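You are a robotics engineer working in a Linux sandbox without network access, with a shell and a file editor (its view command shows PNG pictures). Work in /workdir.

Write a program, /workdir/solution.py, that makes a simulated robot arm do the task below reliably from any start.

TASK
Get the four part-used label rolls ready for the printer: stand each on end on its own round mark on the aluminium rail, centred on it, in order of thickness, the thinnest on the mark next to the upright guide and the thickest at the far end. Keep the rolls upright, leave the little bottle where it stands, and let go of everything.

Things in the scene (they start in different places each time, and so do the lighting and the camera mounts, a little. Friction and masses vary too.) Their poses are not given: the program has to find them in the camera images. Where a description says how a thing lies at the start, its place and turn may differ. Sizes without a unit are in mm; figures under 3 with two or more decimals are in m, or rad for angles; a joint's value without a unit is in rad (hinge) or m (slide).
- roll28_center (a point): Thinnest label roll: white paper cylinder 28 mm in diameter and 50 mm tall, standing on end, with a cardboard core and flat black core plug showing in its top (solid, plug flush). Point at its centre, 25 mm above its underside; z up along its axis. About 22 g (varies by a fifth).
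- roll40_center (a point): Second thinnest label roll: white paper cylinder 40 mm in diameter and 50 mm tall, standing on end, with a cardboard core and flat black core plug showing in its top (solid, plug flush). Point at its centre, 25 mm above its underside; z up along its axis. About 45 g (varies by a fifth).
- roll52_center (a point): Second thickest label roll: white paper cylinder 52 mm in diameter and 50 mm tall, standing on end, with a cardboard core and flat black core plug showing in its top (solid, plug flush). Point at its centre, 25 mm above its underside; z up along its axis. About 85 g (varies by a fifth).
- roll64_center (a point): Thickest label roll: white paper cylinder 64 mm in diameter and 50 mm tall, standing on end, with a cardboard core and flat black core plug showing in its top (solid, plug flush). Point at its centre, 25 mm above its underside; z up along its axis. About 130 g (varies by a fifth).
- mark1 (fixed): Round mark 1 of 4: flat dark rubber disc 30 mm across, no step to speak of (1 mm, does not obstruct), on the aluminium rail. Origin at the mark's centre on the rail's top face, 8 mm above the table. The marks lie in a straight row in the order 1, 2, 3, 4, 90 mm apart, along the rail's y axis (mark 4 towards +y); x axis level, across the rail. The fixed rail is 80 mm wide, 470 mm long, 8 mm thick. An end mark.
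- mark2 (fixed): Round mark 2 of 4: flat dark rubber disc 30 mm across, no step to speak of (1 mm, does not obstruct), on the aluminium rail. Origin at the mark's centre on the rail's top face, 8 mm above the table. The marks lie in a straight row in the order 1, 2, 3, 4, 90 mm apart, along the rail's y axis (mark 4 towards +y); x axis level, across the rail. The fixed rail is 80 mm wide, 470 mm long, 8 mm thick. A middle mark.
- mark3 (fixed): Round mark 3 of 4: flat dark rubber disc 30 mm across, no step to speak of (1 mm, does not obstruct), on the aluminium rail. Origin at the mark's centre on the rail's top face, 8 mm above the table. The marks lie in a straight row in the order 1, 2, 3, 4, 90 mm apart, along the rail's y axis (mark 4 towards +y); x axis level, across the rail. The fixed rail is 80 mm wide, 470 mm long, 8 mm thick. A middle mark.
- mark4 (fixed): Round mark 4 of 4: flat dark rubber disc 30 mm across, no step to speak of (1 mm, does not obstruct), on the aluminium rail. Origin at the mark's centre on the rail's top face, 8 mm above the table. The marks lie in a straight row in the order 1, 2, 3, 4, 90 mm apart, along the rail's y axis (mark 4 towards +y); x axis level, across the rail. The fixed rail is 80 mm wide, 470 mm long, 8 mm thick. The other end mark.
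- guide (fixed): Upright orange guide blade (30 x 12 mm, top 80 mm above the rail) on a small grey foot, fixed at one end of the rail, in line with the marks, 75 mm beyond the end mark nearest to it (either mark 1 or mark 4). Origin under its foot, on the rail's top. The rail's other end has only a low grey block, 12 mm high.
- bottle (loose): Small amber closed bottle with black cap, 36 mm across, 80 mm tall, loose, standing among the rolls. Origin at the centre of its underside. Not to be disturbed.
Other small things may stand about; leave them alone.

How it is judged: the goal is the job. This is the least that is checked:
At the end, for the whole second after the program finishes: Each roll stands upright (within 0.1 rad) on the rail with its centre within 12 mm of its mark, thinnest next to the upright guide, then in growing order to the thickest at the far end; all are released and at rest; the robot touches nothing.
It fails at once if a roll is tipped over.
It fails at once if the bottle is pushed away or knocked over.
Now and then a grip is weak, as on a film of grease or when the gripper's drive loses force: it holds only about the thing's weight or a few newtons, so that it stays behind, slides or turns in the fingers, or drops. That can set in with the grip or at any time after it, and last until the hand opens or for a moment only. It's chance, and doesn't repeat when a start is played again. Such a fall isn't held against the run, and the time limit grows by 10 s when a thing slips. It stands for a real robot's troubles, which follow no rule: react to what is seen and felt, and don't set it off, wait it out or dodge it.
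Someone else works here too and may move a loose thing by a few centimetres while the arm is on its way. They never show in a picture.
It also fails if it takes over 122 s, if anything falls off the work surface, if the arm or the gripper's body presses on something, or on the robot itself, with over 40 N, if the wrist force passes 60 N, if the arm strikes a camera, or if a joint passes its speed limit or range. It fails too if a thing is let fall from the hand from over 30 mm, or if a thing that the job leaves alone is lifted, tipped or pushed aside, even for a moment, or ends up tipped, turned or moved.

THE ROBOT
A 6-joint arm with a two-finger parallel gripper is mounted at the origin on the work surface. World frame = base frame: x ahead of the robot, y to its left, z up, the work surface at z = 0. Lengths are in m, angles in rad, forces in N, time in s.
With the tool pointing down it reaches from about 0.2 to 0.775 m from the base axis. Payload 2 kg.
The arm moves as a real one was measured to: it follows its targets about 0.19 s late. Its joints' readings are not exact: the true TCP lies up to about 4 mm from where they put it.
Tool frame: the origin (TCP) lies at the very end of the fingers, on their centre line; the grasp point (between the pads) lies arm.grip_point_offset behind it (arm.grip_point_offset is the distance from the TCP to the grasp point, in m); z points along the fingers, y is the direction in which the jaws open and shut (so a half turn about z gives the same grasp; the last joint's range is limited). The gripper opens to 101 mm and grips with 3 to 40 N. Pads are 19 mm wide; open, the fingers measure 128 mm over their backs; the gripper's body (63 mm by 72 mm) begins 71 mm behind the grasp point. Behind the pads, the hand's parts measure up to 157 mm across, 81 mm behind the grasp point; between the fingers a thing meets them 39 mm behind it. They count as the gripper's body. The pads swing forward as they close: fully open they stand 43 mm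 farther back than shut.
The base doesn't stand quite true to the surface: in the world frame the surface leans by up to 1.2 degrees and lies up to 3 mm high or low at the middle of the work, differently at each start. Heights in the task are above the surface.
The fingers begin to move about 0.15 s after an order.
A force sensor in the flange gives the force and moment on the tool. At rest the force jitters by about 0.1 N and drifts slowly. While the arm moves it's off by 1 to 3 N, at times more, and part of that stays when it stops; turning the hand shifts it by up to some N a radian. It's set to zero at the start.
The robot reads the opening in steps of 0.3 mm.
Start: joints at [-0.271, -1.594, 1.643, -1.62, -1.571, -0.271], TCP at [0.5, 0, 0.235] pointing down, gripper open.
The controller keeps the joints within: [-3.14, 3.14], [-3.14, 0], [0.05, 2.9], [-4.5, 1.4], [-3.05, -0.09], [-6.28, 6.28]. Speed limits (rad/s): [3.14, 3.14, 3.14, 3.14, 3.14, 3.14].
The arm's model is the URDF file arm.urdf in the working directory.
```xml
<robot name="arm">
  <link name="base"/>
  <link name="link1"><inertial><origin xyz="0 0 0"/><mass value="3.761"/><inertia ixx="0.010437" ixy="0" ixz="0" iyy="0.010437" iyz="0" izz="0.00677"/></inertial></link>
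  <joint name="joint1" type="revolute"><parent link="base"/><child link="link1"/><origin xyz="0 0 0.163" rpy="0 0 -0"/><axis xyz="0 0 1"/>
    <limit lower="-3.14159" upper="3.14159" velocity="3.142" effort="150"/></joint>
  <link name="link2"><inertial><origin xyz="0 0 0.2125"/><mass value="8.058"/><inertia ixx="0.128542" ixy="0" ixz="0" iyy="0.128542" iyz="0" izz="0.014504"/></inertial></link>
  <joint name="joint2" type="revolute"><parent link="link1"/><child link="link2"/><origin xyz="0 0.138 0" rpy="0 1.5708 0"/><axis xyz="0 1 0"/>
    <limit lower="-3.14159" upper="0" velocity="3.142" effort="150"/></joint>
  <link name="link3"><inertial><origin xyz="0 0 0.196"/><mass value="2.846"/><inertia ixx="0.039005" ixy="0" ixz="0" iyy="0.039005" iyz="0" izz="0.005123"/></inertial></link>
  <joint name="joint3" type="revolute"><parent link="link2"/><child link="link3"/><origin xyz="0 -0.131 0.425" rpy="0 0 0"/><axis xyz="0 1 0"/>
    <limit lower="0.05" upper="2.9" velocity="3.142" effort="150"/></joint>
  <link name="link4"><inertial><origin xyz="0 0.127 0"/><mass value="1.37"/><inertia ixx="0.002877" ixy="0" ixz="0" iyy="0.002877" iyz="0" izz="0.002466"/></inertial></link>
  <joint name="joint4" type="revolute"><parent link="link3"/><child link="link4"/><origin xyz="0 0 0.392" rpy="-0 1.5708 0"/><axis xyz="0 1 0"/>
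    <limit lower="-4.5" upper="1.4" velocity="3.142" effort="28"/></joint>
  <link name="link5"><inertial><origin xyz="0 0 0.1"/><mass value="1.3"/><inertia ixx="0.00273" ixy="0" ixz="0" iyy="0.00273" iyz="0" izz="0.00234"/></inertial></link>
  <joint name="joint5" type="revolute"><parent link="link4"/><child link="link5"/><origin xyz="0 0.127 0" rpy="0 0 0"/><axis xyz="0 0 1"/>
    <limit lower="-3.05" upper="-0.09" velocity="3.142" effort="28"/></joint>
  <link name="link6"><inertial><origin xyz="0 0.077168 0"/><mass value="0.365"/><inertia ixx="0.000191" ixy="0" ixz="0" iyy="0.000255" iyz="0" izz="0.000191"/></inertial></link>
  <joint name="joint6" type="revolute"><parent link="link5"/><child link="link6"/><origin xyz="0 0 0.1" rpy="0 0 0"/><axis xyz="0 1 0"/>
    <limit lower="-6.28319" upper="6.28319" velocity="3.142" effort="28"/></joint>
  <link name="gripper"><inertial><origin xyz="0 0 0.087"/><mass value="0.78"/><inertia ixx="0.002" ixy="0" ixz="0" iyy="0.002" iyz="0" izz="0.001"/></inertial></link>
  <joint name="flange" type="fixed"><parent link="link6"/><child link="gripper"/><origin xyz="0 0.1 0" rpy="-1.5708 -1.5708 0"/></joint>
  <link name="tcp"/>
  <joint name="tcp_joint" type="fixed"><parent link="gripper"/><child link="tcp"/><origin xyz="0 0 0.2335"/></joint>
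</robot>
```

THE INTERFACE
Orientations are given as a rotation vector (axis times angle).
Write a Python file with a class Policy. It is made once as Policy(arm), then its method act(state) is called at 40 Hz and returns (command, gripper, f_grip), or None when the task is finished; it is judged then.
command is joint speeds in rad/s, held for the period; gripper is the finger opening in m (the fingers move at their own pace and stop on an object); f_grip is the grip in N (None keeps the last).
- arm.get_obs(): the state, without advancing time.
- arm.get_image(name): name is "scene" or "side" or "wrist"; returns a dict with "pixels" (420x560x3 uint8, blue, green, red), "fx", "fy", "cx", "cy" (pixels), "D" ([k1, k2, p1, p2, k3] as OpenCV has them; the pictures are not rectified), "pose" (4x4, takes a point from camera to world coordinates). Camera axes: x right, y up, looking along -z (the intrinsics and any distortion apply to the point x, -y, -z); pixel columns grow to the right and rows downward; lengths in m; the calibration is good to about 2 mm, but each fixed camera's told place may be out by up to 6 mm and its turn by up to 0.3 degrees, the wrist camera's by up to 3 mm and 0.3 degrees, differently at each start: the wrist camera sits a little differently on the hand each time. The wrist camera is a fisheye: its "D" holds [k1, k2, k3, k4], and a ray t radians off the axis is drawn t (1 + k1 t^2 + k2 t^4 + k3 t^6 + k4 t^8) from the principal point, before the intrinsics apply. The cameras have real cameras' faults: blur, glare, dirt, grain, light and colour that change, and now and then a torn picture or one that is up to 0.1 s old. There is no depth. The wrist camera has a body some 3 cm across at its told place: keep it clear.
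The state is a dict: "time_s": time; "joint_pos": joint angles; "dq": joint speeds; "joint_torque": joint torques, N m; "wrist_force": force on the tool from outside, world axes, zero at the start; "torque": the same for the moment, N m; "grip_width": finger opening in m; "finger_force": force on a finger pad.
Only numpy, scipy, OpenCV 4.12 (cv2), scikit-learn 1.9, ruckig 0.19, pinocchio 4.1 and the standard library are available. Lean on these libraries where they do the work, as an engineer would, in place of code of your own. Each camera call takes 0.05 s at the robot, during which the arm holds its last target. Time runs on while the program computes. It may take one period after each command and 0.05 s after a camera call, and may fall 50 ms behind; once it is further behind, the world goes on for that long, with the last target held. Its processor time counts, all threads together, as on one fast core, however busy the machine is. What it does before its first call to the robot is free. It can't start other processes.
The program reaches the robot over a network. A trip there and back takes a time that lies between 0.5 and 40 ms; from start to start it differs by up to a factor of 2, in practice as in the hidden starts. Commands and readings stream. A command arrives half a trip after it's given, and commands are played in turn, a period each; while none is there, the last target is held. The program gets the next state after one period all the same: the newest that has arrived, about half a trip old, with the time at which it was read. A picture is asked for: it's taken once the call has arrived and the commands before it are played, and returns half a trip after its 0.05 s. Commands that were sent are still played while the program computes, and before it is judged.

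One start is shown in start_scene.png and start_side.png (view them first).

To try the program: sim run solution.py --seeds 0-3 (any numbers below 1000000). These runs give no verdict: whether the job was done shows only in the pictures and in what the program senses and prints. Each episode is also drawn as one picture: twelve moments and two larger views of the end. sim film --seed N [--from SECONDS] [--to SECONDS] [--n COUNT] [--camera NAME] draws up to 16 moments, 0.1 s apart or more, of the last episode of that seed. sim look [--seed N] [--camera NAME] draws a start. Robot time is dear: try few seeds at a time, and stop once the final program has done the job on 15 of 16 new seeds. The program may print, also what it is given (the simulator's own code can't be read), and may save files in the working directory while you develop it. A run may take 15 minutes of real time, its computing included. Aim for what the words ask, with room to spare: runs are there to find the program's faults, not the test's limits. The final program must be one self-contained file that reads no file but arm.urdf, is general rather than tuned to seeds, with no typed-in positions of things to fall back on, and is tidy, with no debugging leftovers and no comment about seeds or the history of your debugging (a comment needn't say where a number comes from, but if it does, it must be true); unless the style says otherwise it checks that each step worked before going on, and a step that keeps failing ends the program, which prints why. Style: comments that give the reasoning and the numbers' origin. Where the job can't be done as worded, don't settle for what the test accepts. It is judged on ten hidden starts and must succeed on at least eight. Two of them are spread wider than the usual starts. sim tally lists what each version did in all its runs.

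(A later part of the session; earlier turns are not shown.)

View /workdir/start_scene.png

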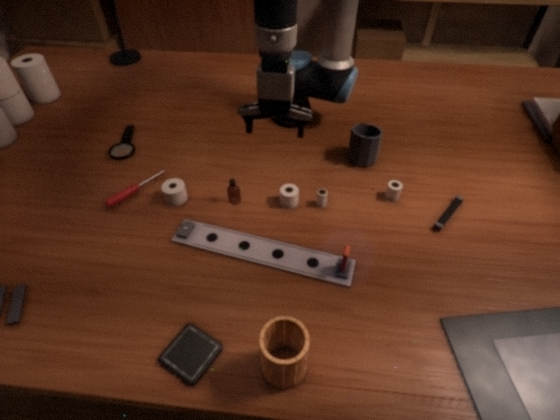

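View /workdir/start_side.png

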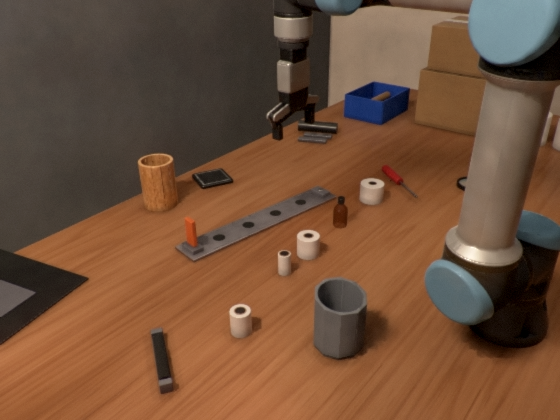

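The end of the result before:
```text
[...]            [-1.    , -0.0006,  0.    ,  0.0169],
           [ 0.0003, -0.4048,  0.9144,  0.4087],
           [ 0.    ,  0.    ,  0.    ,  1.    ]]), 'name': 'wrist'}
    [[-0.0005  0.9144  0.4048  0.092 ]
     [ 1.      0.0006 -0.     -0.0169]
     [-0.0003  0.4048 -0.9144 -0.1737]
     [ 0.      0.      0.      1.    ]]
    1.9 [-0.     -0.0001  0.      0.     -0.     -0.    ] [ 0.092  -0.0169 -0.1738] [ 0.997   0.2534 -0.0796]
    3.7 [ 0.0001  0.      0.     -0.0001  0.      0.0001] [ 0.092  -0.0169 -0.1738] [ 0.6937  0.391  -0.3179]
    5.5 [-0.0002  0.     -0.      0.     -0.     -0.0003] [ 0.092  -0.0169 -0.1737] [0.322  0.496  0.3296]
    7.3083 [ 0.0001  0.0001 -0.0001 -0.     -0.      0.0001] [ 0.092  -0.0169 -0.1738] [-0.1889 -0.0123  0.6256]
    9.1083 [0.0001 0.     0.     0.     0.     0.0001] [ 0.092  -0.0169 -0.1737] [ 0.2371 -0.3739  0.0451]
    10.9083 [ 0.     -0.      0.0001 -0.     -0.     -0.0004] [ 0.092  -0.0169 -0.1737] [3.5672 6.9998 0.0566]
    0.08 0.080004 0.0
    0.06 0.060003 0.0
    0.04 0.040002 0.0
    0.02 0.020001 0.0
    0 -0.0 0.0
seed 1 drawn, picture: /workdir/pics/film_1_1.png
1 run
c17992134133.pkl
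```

```bash
cd /workdir; python -c "
import cv2,numpy as np,pickle,glob
im,log=pickle.load(open(glob.glob('data/c*')[0],'rb'))
I=[i['pixels'] for i in im[2:]]
cv2.imwrite('m.png',np.vstack([np.hstack(I[i:i+3]) for i in (0,3,6,9)]))"
```

View /workdir/m.png

View /workdir/pics/film_1_1.png

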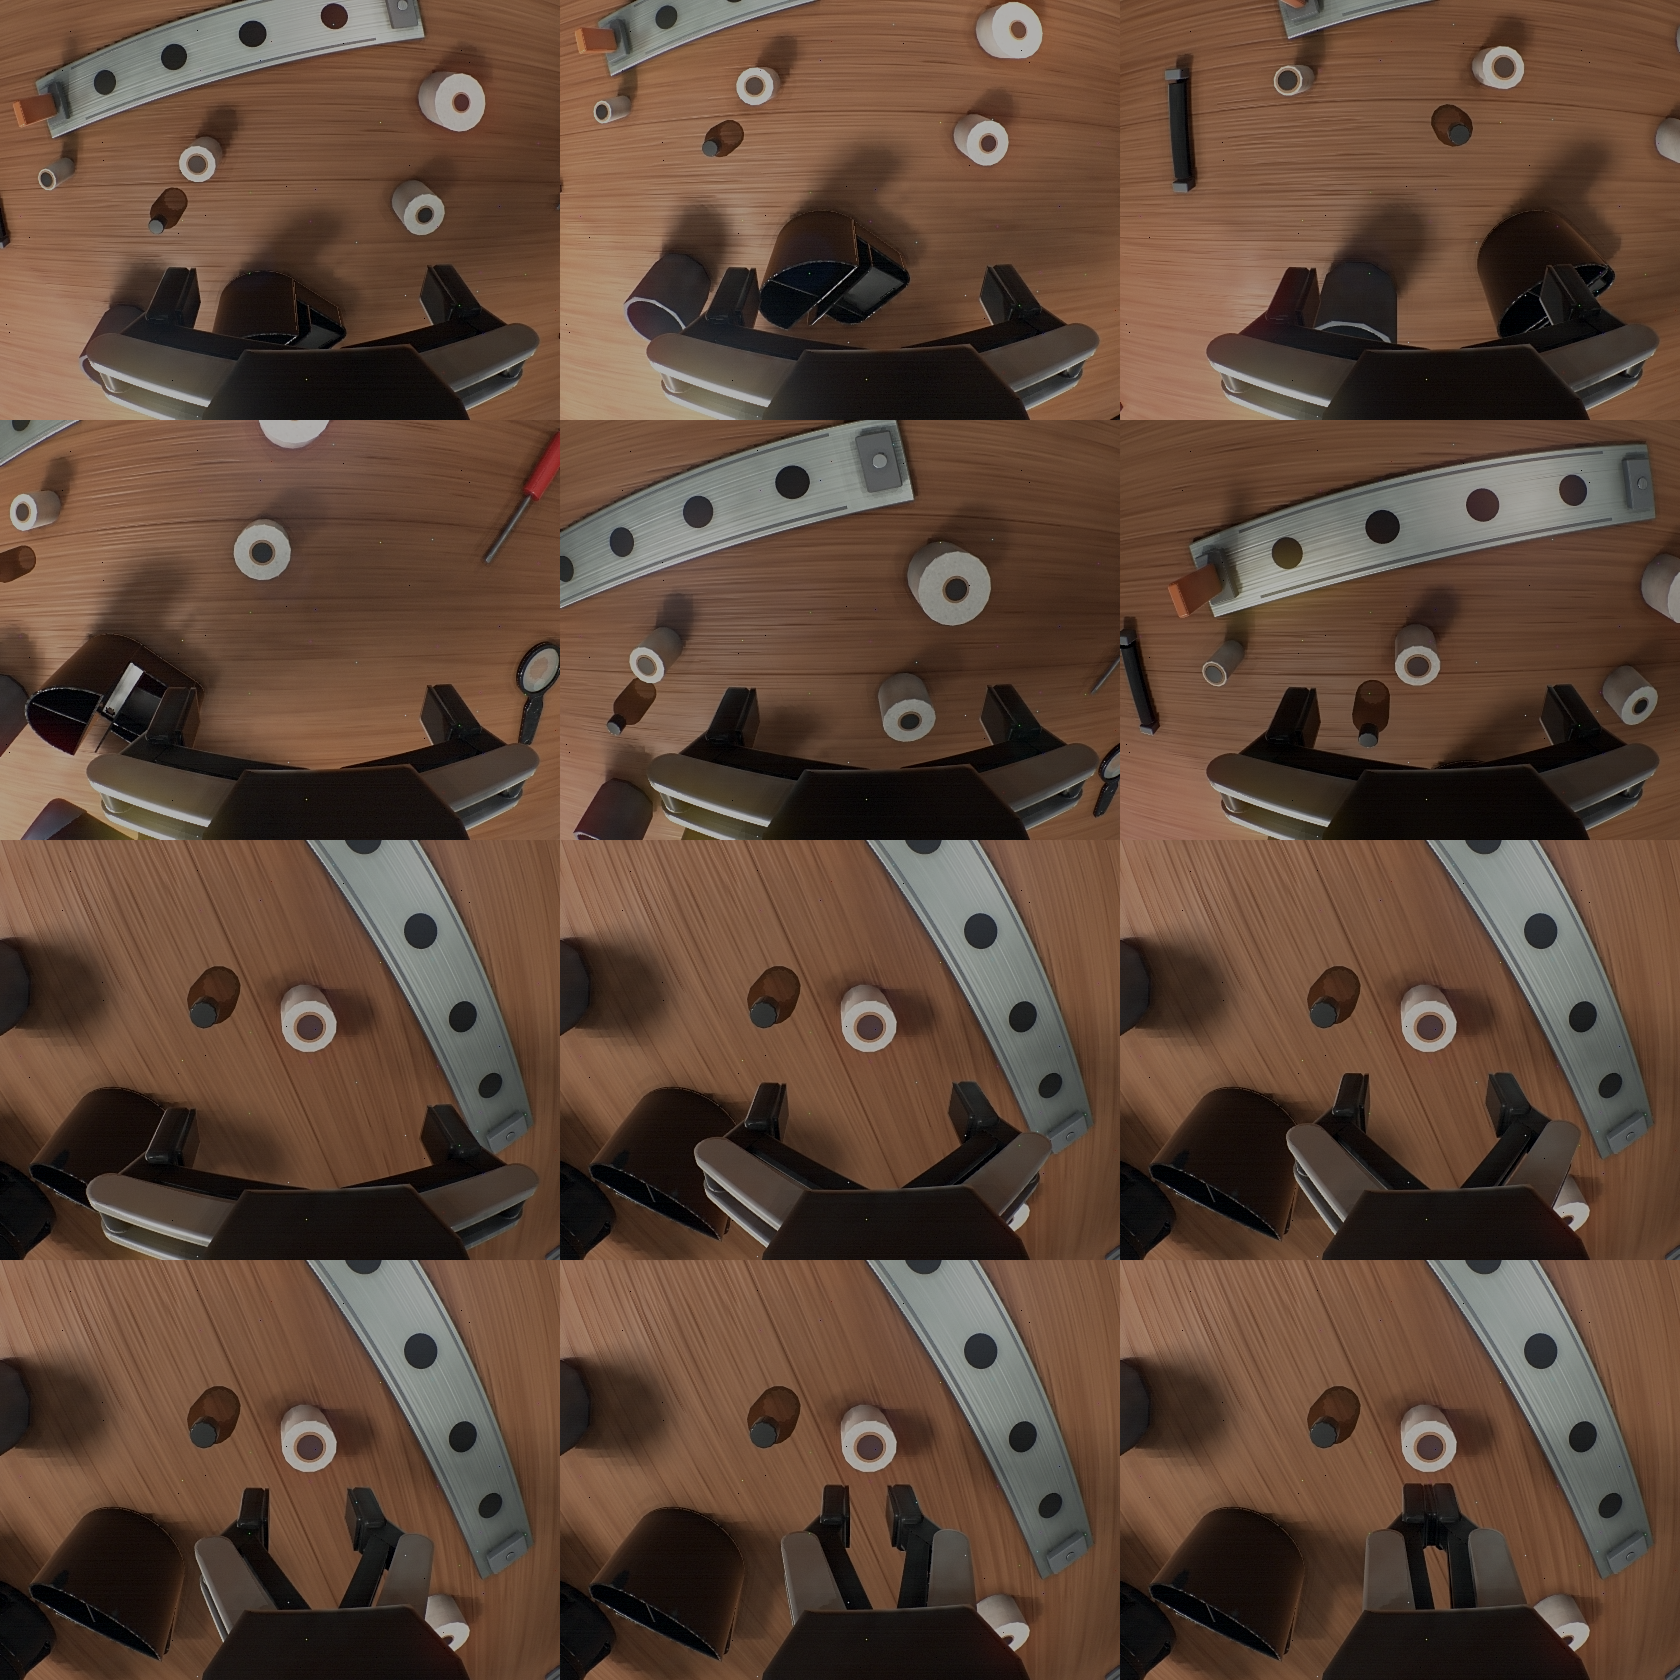

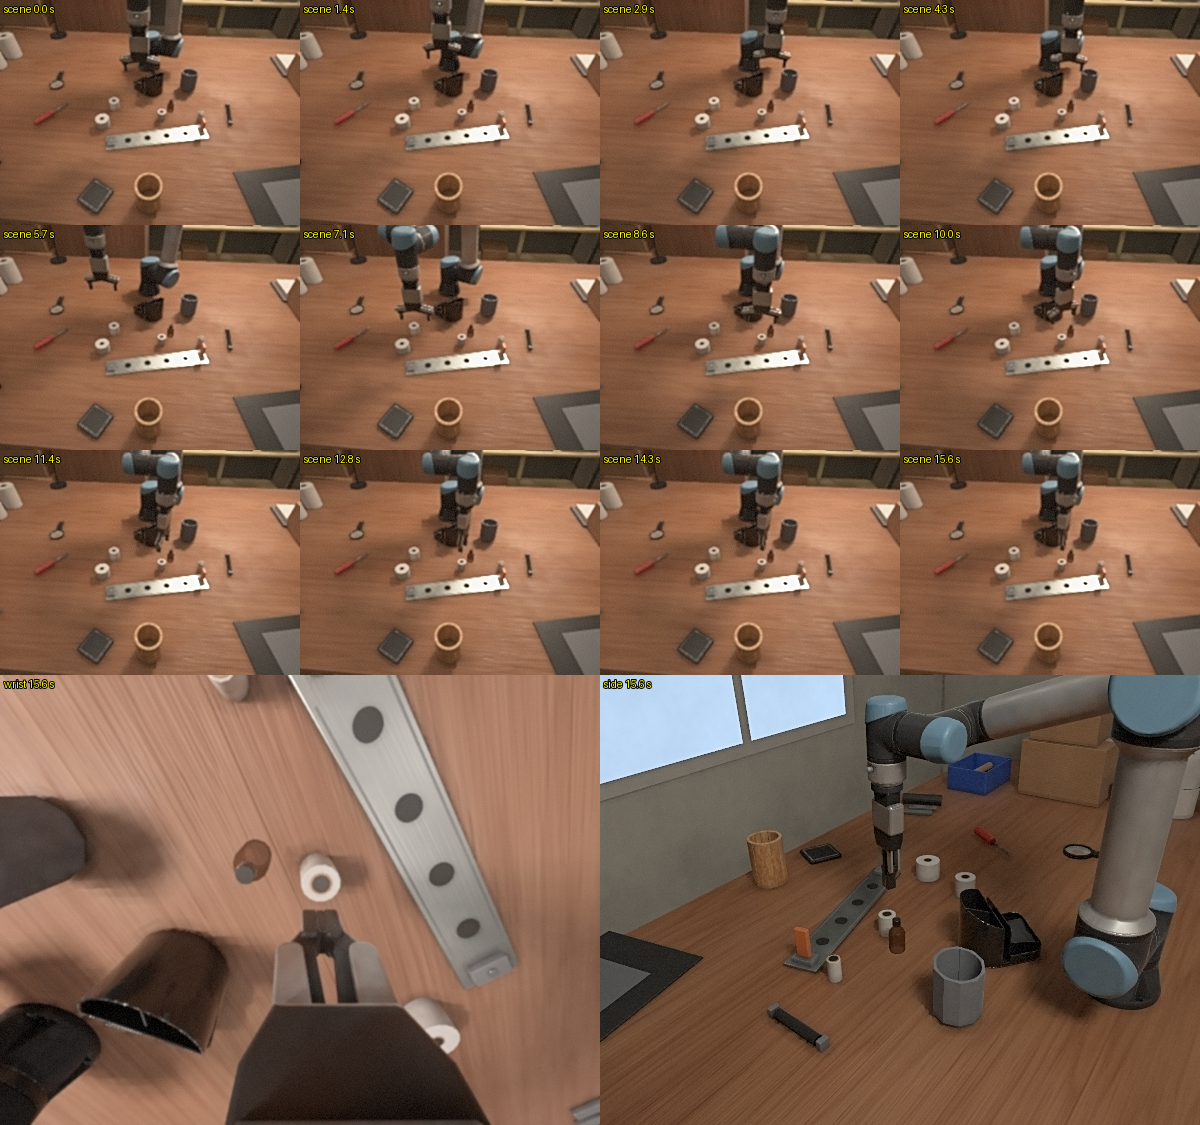

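```bash
cd /workdir; cat > dev/a.py <<'E'
import cv2,numpy as np,pickle,glob
np.set_printoptions(precision=4,suppress=True,linewidth=150)
im,log=pickle.load(open(glob.glob('data/c*')[0],'rb'))
q=log[0][0]['joint_pos'].copy()
for k,(s,r) in enumerate(log):
    if 140<=k<212 and k%2==0: print(k,round(s['time_s'],3),round(q[0],4),round(s['joint_pos'][0],4),round(s['dq'][0],3),s['wrist_force'])
    q+=r[0]/40
print([round(s['grip_width']*1000,1) for s,r in log[420:450]])
def proj(i,P):
    p=(np.linalg.inv(i['pose'])@np.c_[P,np.ones(len(P))].T).T[:,:3]*[1,-1,-1]
    K=np.array([[i['fx'],0,i['cx']],[0,i['fy'],i['cy']],[0,0,1]])
    return cv2.fisheye.projectPoints(p[None].copy(),np.zeros(3),np.zeros(3),K,i['D'])[0][0]
out=[]
for i,w in zip(im[-6:],[.101,.08,.06,.04,.02,0]):
    b=.055*(np.cos(.057)-np.sqrt(1-(.057+w/.11)**2))
    P=np.array([[x,sg*(w/2+y),-b-z] for x in(.0095,-.0095) for sg in(1,-1) for y in (0,.0135) for z in (0,.03)])
    uv=proj(i,P@i['T'][:3,:3].T+i['T'][:3,3])
    I=cv2.resize((255*(i['pixels']/255)**.5).astype('uint8'),None,fx=2,fy=2)
    for u in uv: cv2.circle(I,tuple(int(a*2+.5) for a in u),2,(0,255,0),-1)
    out.append(I[400:,150:1100])
cv2.imwrite('m.png',np.vstack([np.hstack(out[k:k+2]) for k in(0,2,4)]))
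E
python dev/a.py; mv data/c*.pkl data/first.pk
python - <<'E'
s=open('dev/collect.py').read()
a=s.index("        print(s.st, s.arm"); 
s=s[:a]+'''        q=np.array(s.st['joint_pos']); T0=s.fk(q)
        for n in ['scene','side','wrist']: im=s.snap(n)
        for p,yaw in [((.47,-.24,.27),-1.2),((.61,-.13,.27),-.3),((.61,.13,.27),.3),((.47,.24,.27),1.2),((.42,0,.27),0)]:
            T=T0.copy(); T[:3,3]=p; T[:3,:3]=Rot.from_euler('z',yaw).as_matrix()@T0[:3,:3]
            q1=s.ik(T,q); N=44
            u=np.linspace(0,1,N+1); u=10*u**3-15*u**4+6*u**5
            for k in range(N): yield (q1-q)*(u[k+1]-u[k])*40,0.101,20
            for k in range(18): yield np.zeros(6),0.101,20
            q=q1; im=s.snap('wrist')
'''
open('dev/collect.py','w').write(s)
E
sim run dev/collect.py --seeds 2-7; ls data
```

View /workdir/m.png

```text
140 3.7 0.1124 0.1123 0.003 [ 0.6937  0.391  -0.3179]
142 3.8 0.1119 0.1123 -0.001 [ 0.8408  0.698  -0.4616]
144 3.85 0.1086 0.1123 -0.002 [ 0.7303  0.9129 -0.387 ]
146 3.9 0.1003 0.1118 -0.017 [0.1072 0.9868 0.0061]
148 3.95 0.0855 0.1101 -0.056 [ 0.1364  0.8741 -0.2283]
150 4.0 0.0634 0.1057 -0.123 [-0.3966  1.6638 -0.5465]
152 4.05 0.0335 0.0974 -0.214 [-0.4142  2.0272 -0.0533]
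154 4.1 -0.004 0.0839 -0.328 [-0.6391  2.0696 -0.5745]
156 4.15 -0.0487 0.0643 -0.456 [-0.1594  1.9199  0.4284]
158 4.2 -0.0998 0.0381 -0.591 [-0.6507  1.4307 -0.0022]
160 4.25 -0.1561 0.005 -0.727 [-0.5183  1.3277 -0.289 ]
162 4.3 -0.2162 -0.0346 -0.857 [ 0.7159  1.9294 -0.1731]
164 4.35 -0.2788 -0.0803 -0.97 [0.49   1.9858 0.5308]
166 4.4 -0.3421 -0.1313 -1.065 [0.5239 1.9278 1.3323]
168 4.45 -0.4047 -0.1865 -1.135 [0.2817 0.9572 0.4597]
170 4.5 -0.4648 -0.2446 -1.181 [1.0964 1.5274 1.1855]
172 4.55 -0.5211 -0.3042 -1.2 [2.4758 1.5348 0.9904]
174 4.6 -0.5722 -0.364 -1.185 [ 1.9929 -0.1165  1.0287]
176 4.65 -0.6169 -0.4223 -1.144 [ 1.7182 -0.7353  0.1363]
178 4.7 -0.6544 -0.4778 -1.075 [ 1.1705 -1.2602 -1.0017]
180 4.75 -0.6843 -0.5293 -0.98 [ 1.1299 -0.1255  0.9674]
182 4.8 -0.7064 -0.5755 -0.867 [ 0.678  -0.176   0.5438]
184 4.85 -0.7212 -0.6156 -0.737 [ 0.8432 -0.9974  0.3325]
186 4.9 -0.7295 -0.6491 -0.6 [-0.3324 -0.0572 -0.0672]
188 4.95 -0.7328 -0.6757 -0.463 [-0.3115 -1.4438 -0.6085]
190 5.0 -0.7333 -0.6955 -0.335 [-0.9789 -0.9956  0.381 ]
192 5.05 -0.7333 -0.7095 -0.225 [-0.7797 -0.0657  0.0035]
194 5.1 -0.7333 -0.7186 -0.144 [ 0.6331  0.9384 -0.0601]
196 5.15 -0.7333 -0.7244 -0.09 [0.3731 0.6012 0.735 ]
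198 5.2 -0.7333 -0.7279 -0.054 [0.4298 0.9224 0.1428]
200 5.25 -0.7333 -0.7301 -0.035 [ 0.0781  1.1674 -0.2773]
202 5.3 -0.7333 -0.7314 -0.02 [0.3015 0.7455 0.0995]
204 5.35 -0.7333 -0.7322 -0.011 [ 0.3518  0.7923 -0.013 ]
206 5.4 -0.7333 -0.7326 -0.008 [0.3556 0.6065 0.4347]
208 5.45 -0.7333 -0.7329 -0.004 [0.077  0.5043 0.2763]
210 5.5 -0.7333 -0.7331 -0.003 [0.322  0.496  0.3296]
[100.7, 100.7, 100.7, 100.7, 100.7, 100.7, 100.7, 99.7, 98.3, 96.6, 94.6, 92.5, 90.2, 87.5, 84.8, 81.7, 80.3, 80.0, 80.0, 80.0, 80.0, 80.0, 80.0, 80.0, 80.0, 80.0, 80.0, 80.0, 80.0, 80.0]
seed 2: ran (9.46 s)
  peaks (forces smoothed over 0.04 s; joint_speed as a share of its limit): {'wrist_N': 1.22, 'joint_speed': 0.37}
seed 3: ran (9.46 s)
  peaks (forces smoothed over 0.04 s; joint_speed as a share of its limit): {'wrist_N': 1.22, 'joint_speed': 0.37}; upsets: ['roll28 was moved 25 mm at 0.6 s']
seed 4: ran (9.46 s)
  peaks (forces smoothed over 0.04 s; joint_speed as a share of its limit): {'wrist_N': 1.22, 'joint_speed': 0.37}
seed 5: ran (9.46 s)
  peaks (forces smoothed over 0.04 s; joint_speed as a share of its limit): {'wrist_N': 1.22, 'joint_speed': 0.37}
seed 6: ran (9.46 s)
  peaks (forces smoothed over 0.04 s; joint_speed as a share of its limit): {'wrist_N': 1.22, 'joint_speed': 0.37}
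seed 7: ran (9.46 s)
  peaks (forces smoothed over 0.04 s; joint_speed as a share of its limit): {'wrist_N': 1.21, 'joint_speed': 0.37}
seed 2 drawn, picture: /workdir/pics/film_7_2.png
seed 3 drawn, picture: /workdir/pics/film_7_3.png
seed 4 drawn, picture: /workdir/pics/film_7_4.png
seed 5 drawn, picture: /workdir/pics/film_7_5.png
seed 6 drawn, picture: /workdir/pics/film_7_6.png
seed 7 drawn, picture: /workdir/pics/film_7_7.png
6 run
c17992135324.pkl
c17992135326.pkl
c17992135330.pkl
c17992135430.pkl
c17992135431.pkl
first.pk
```

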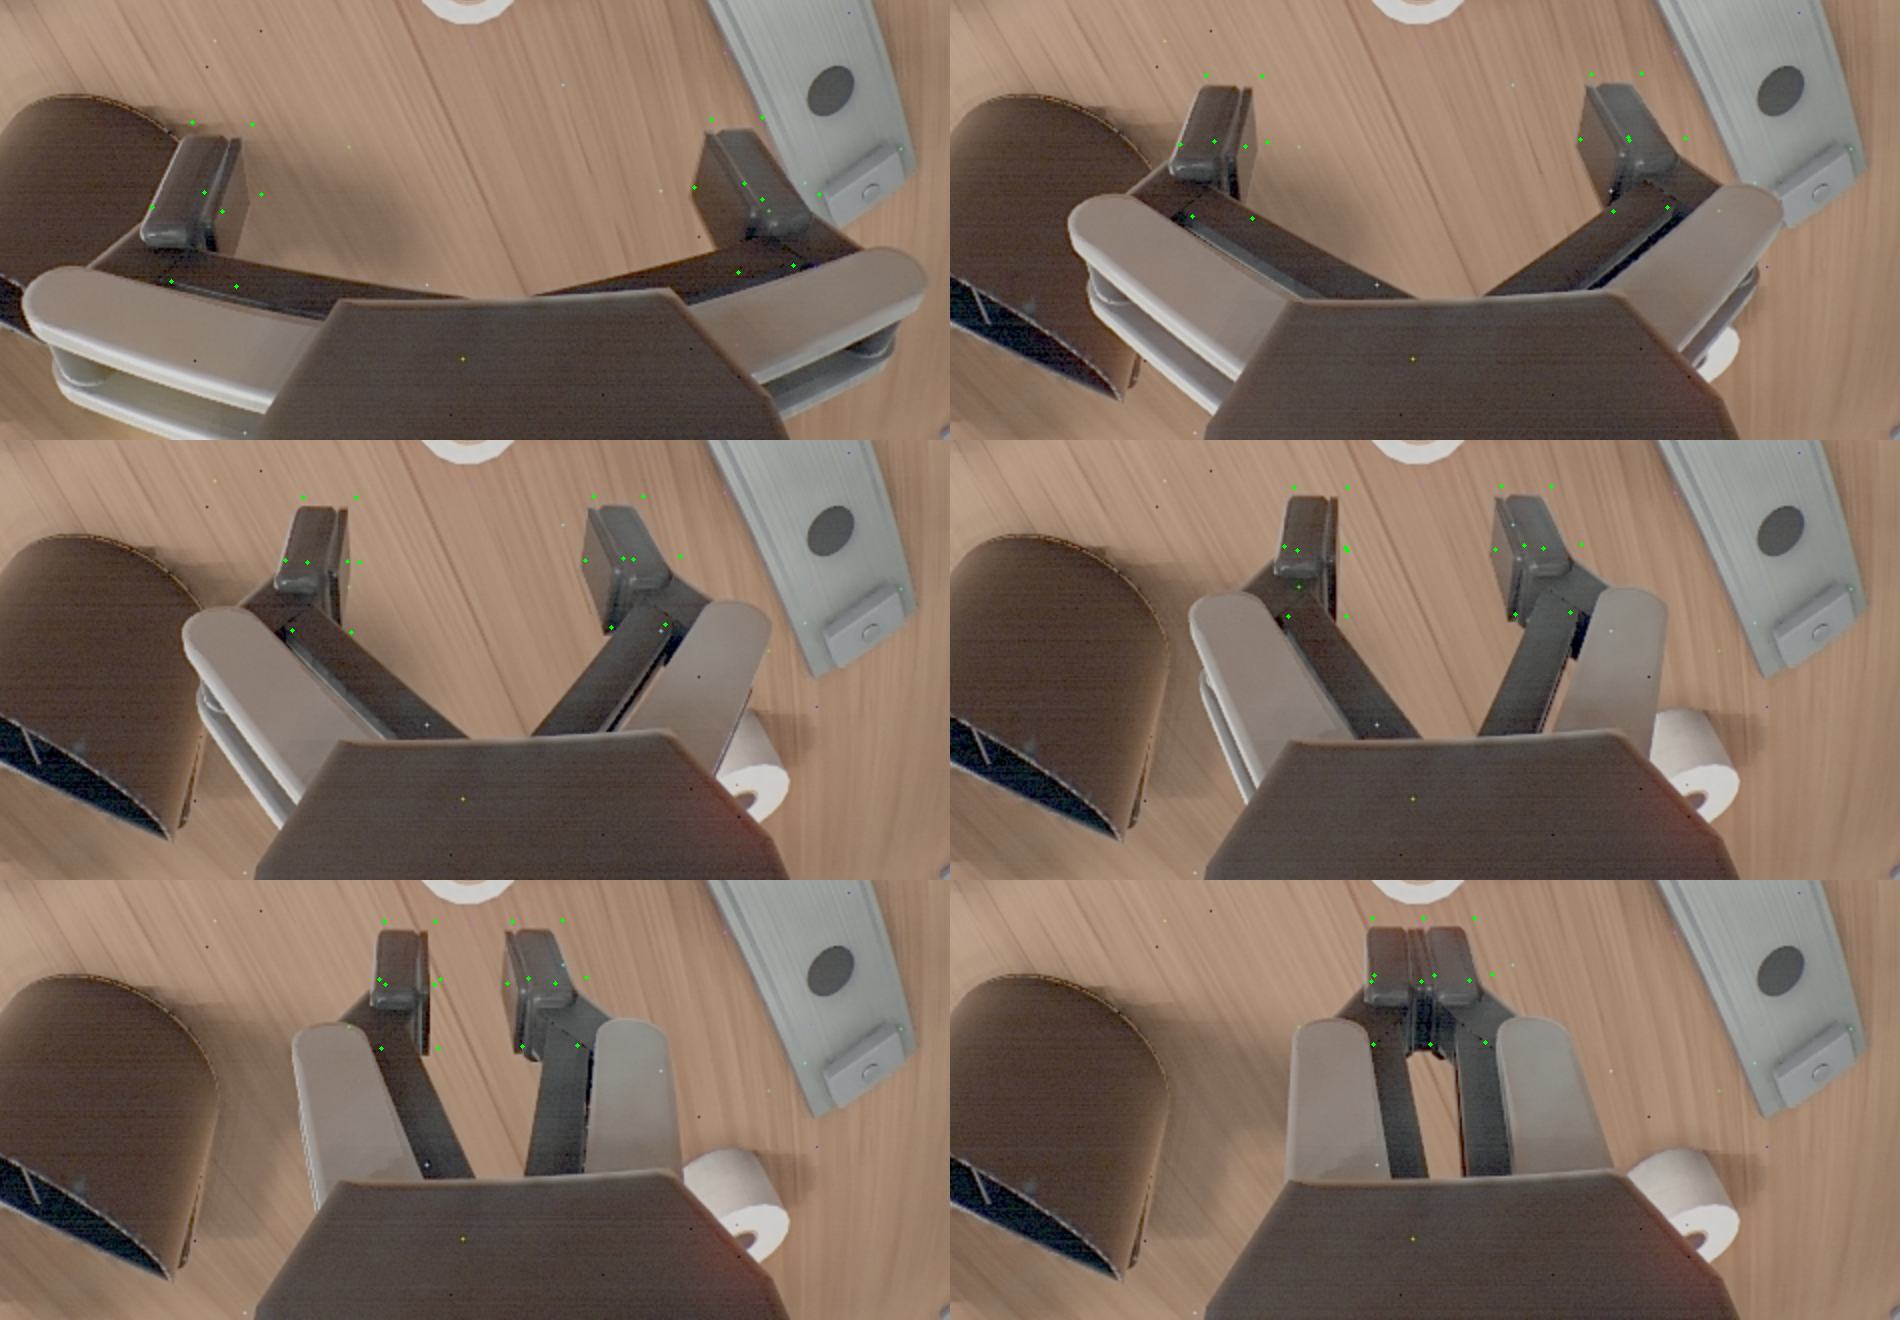

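```bash
cd /workdir; python -c "
import cv2,numpy as np,pickle,glob
R=[]
for f in sorted(glob.glob('data/c*')):
  im,log=pickle.load(open(f,'rb'))
  R.append([i['pixels'] for i in im[2:]])
cv2.imwrite('m.png',np.vstack([np.hstack([r[k] for k in (1,2,4,5)]) for r in R]))"
```

View /workdir/m.png

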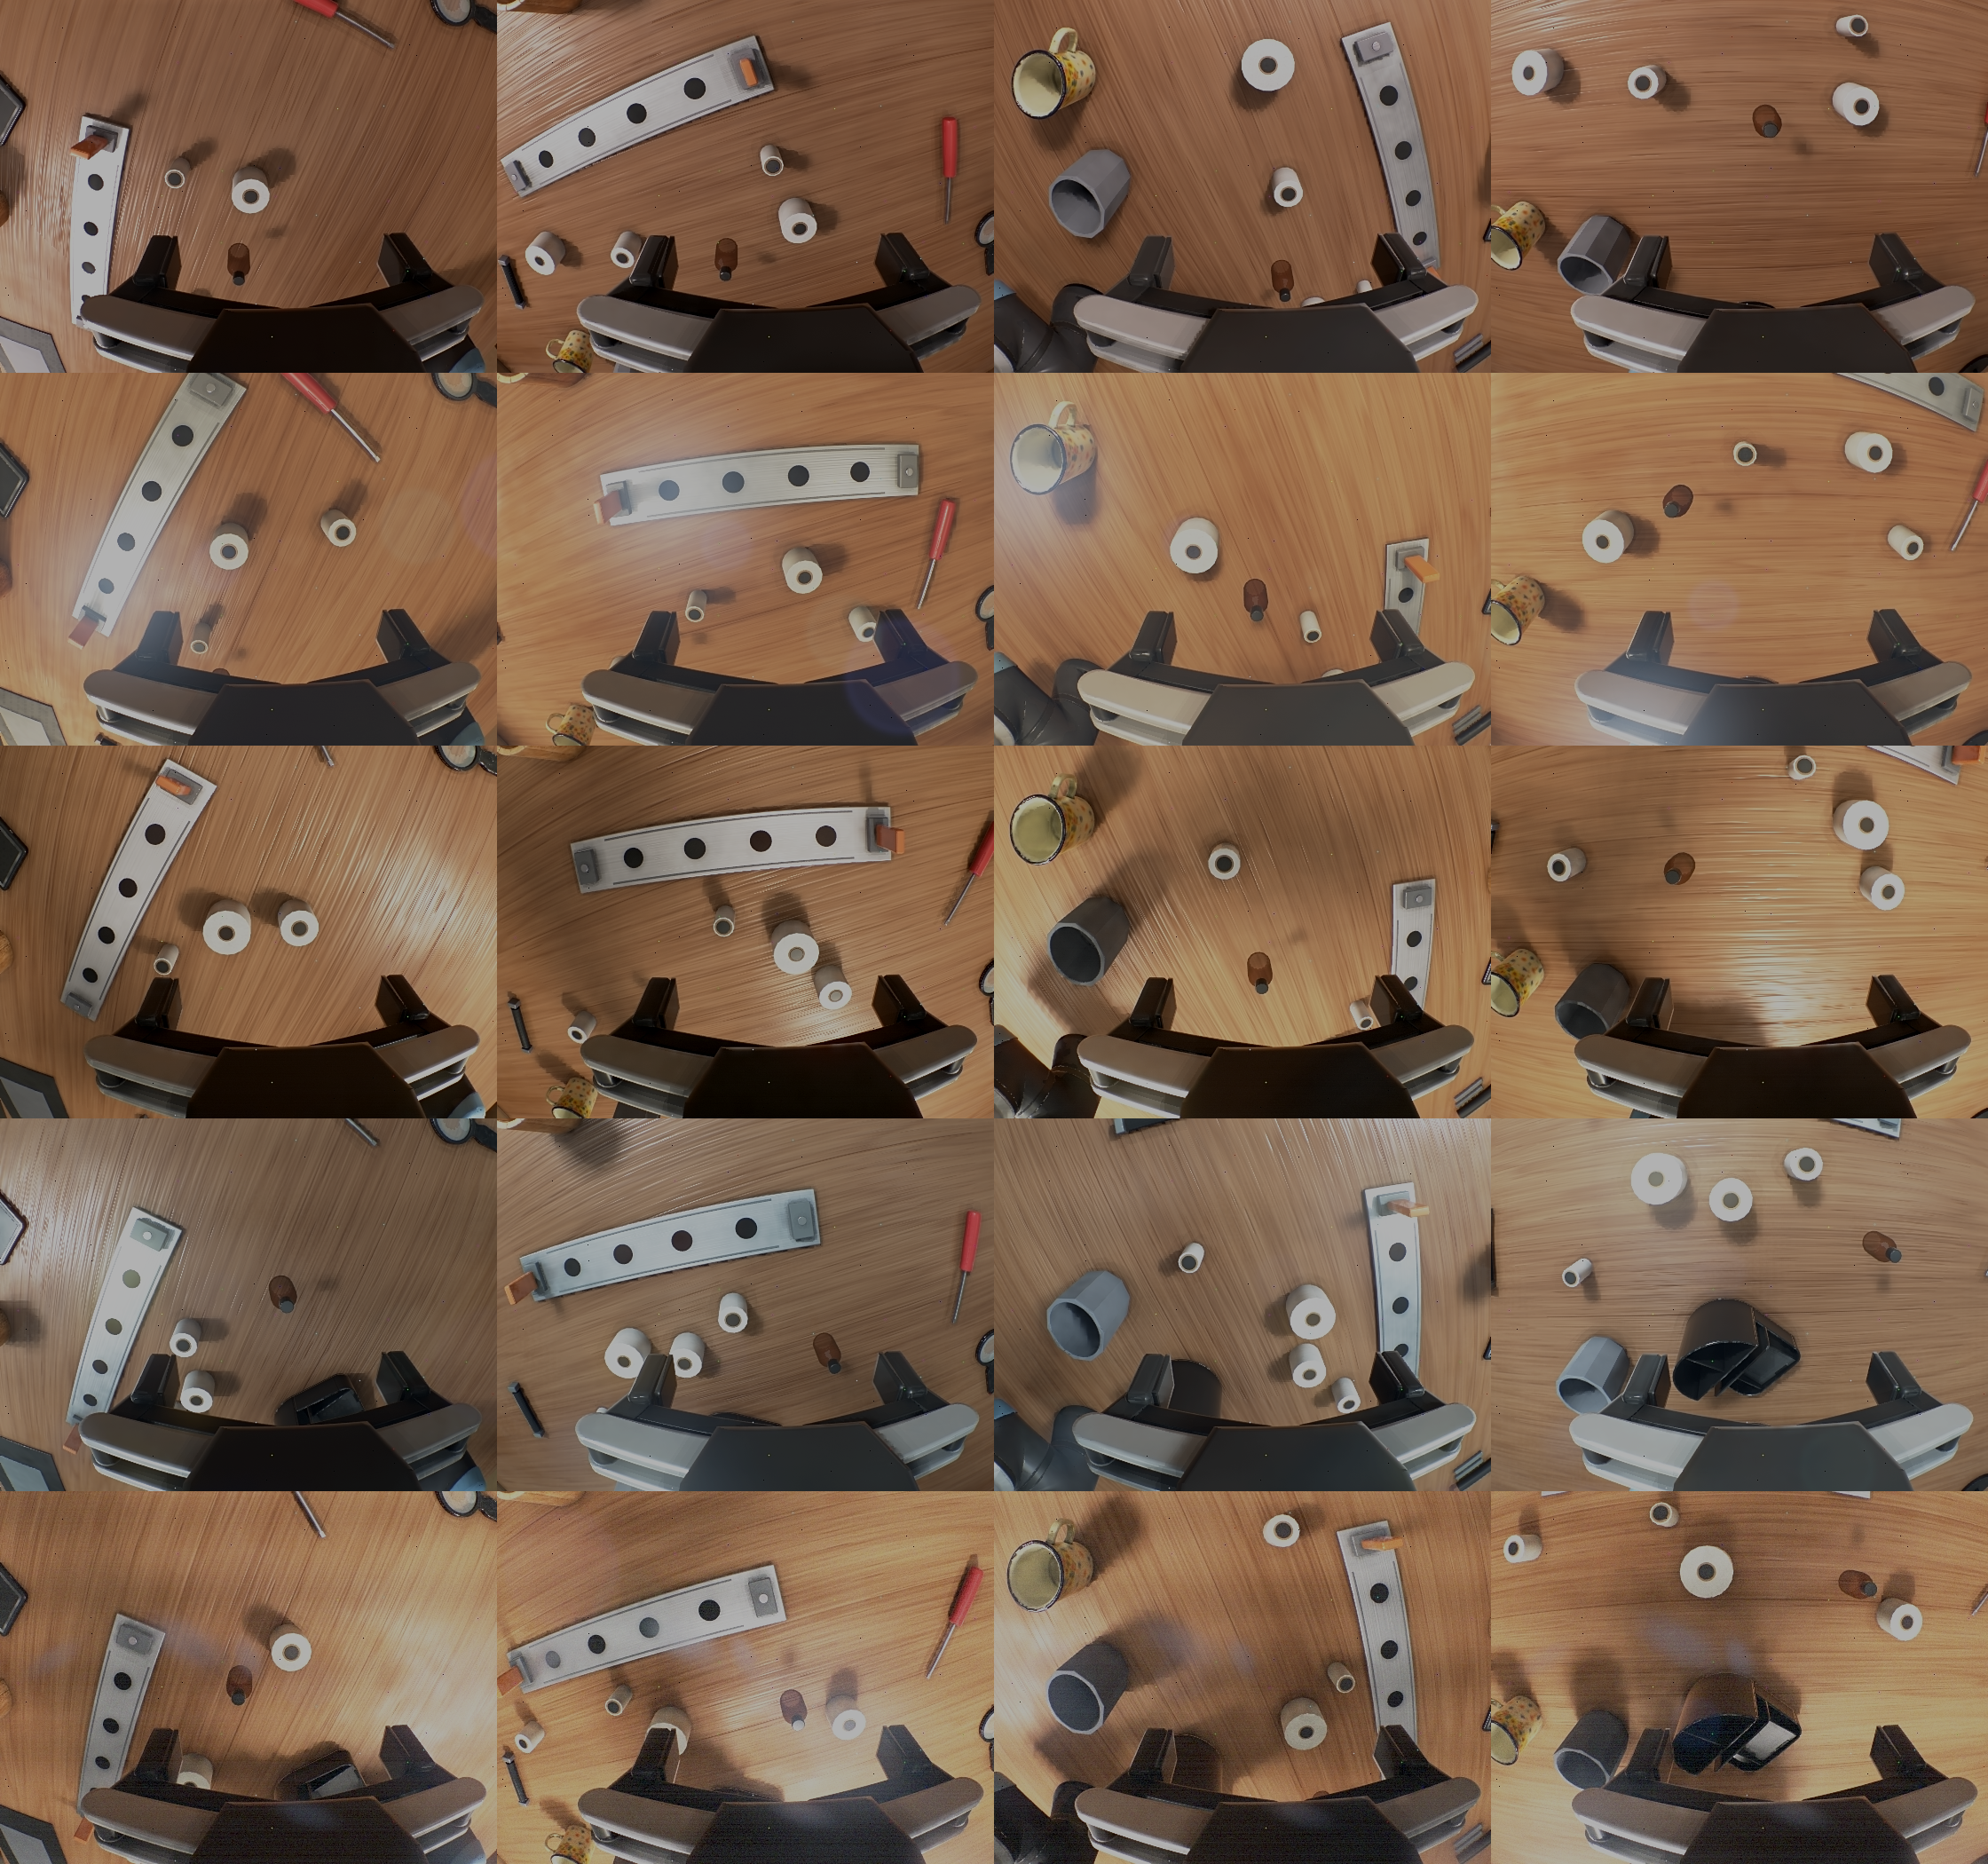

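```bash
cd /workdir; cat > dev/b.py <<'E'
import cv2,numpy as np,pickle,glob
F=np.diag([1.,-1,-1])
def ortho(i,z,x0,y0,n,m,res):
    K=np.array([[i['fx'],0,i['cx']],[0,i['fy'],i['cy']],[0,0,1]]); T=i['pose']; h=T[2,3]-z
    P=np.array([[h/res,0,(T[0,3]-x0)/res],[0,-h/res,(T[1,3]-y0)/res],[0,0,1]])
    a,b=cv2.fisheye.initUndistortRectifyMap(K,i['D'],F@T[:3,:3]@F,P,(n,m),cv2.CV_32FC1)
    return cv2.remap(i['pixels'],a,b,cv2.INTER_CUBIC)
im,log=pickle.load(open('data/first.pk','rb'))
a=ortho(im[-6],.05,.39,.05,800,800,.0002); b=ortho(im[-6],.08,.39,.05,800,800,.0002)
c=ortho(im[7],.05,.39,.05,800,800,.0002)
for I in (a,b,c):
    I[::50,::2]=255; I[::2,::50]=255
cv2.imwrite('m.png',np.hstack([a,b,c]))
E
python dev/b.py
```

View /workdir/m.png

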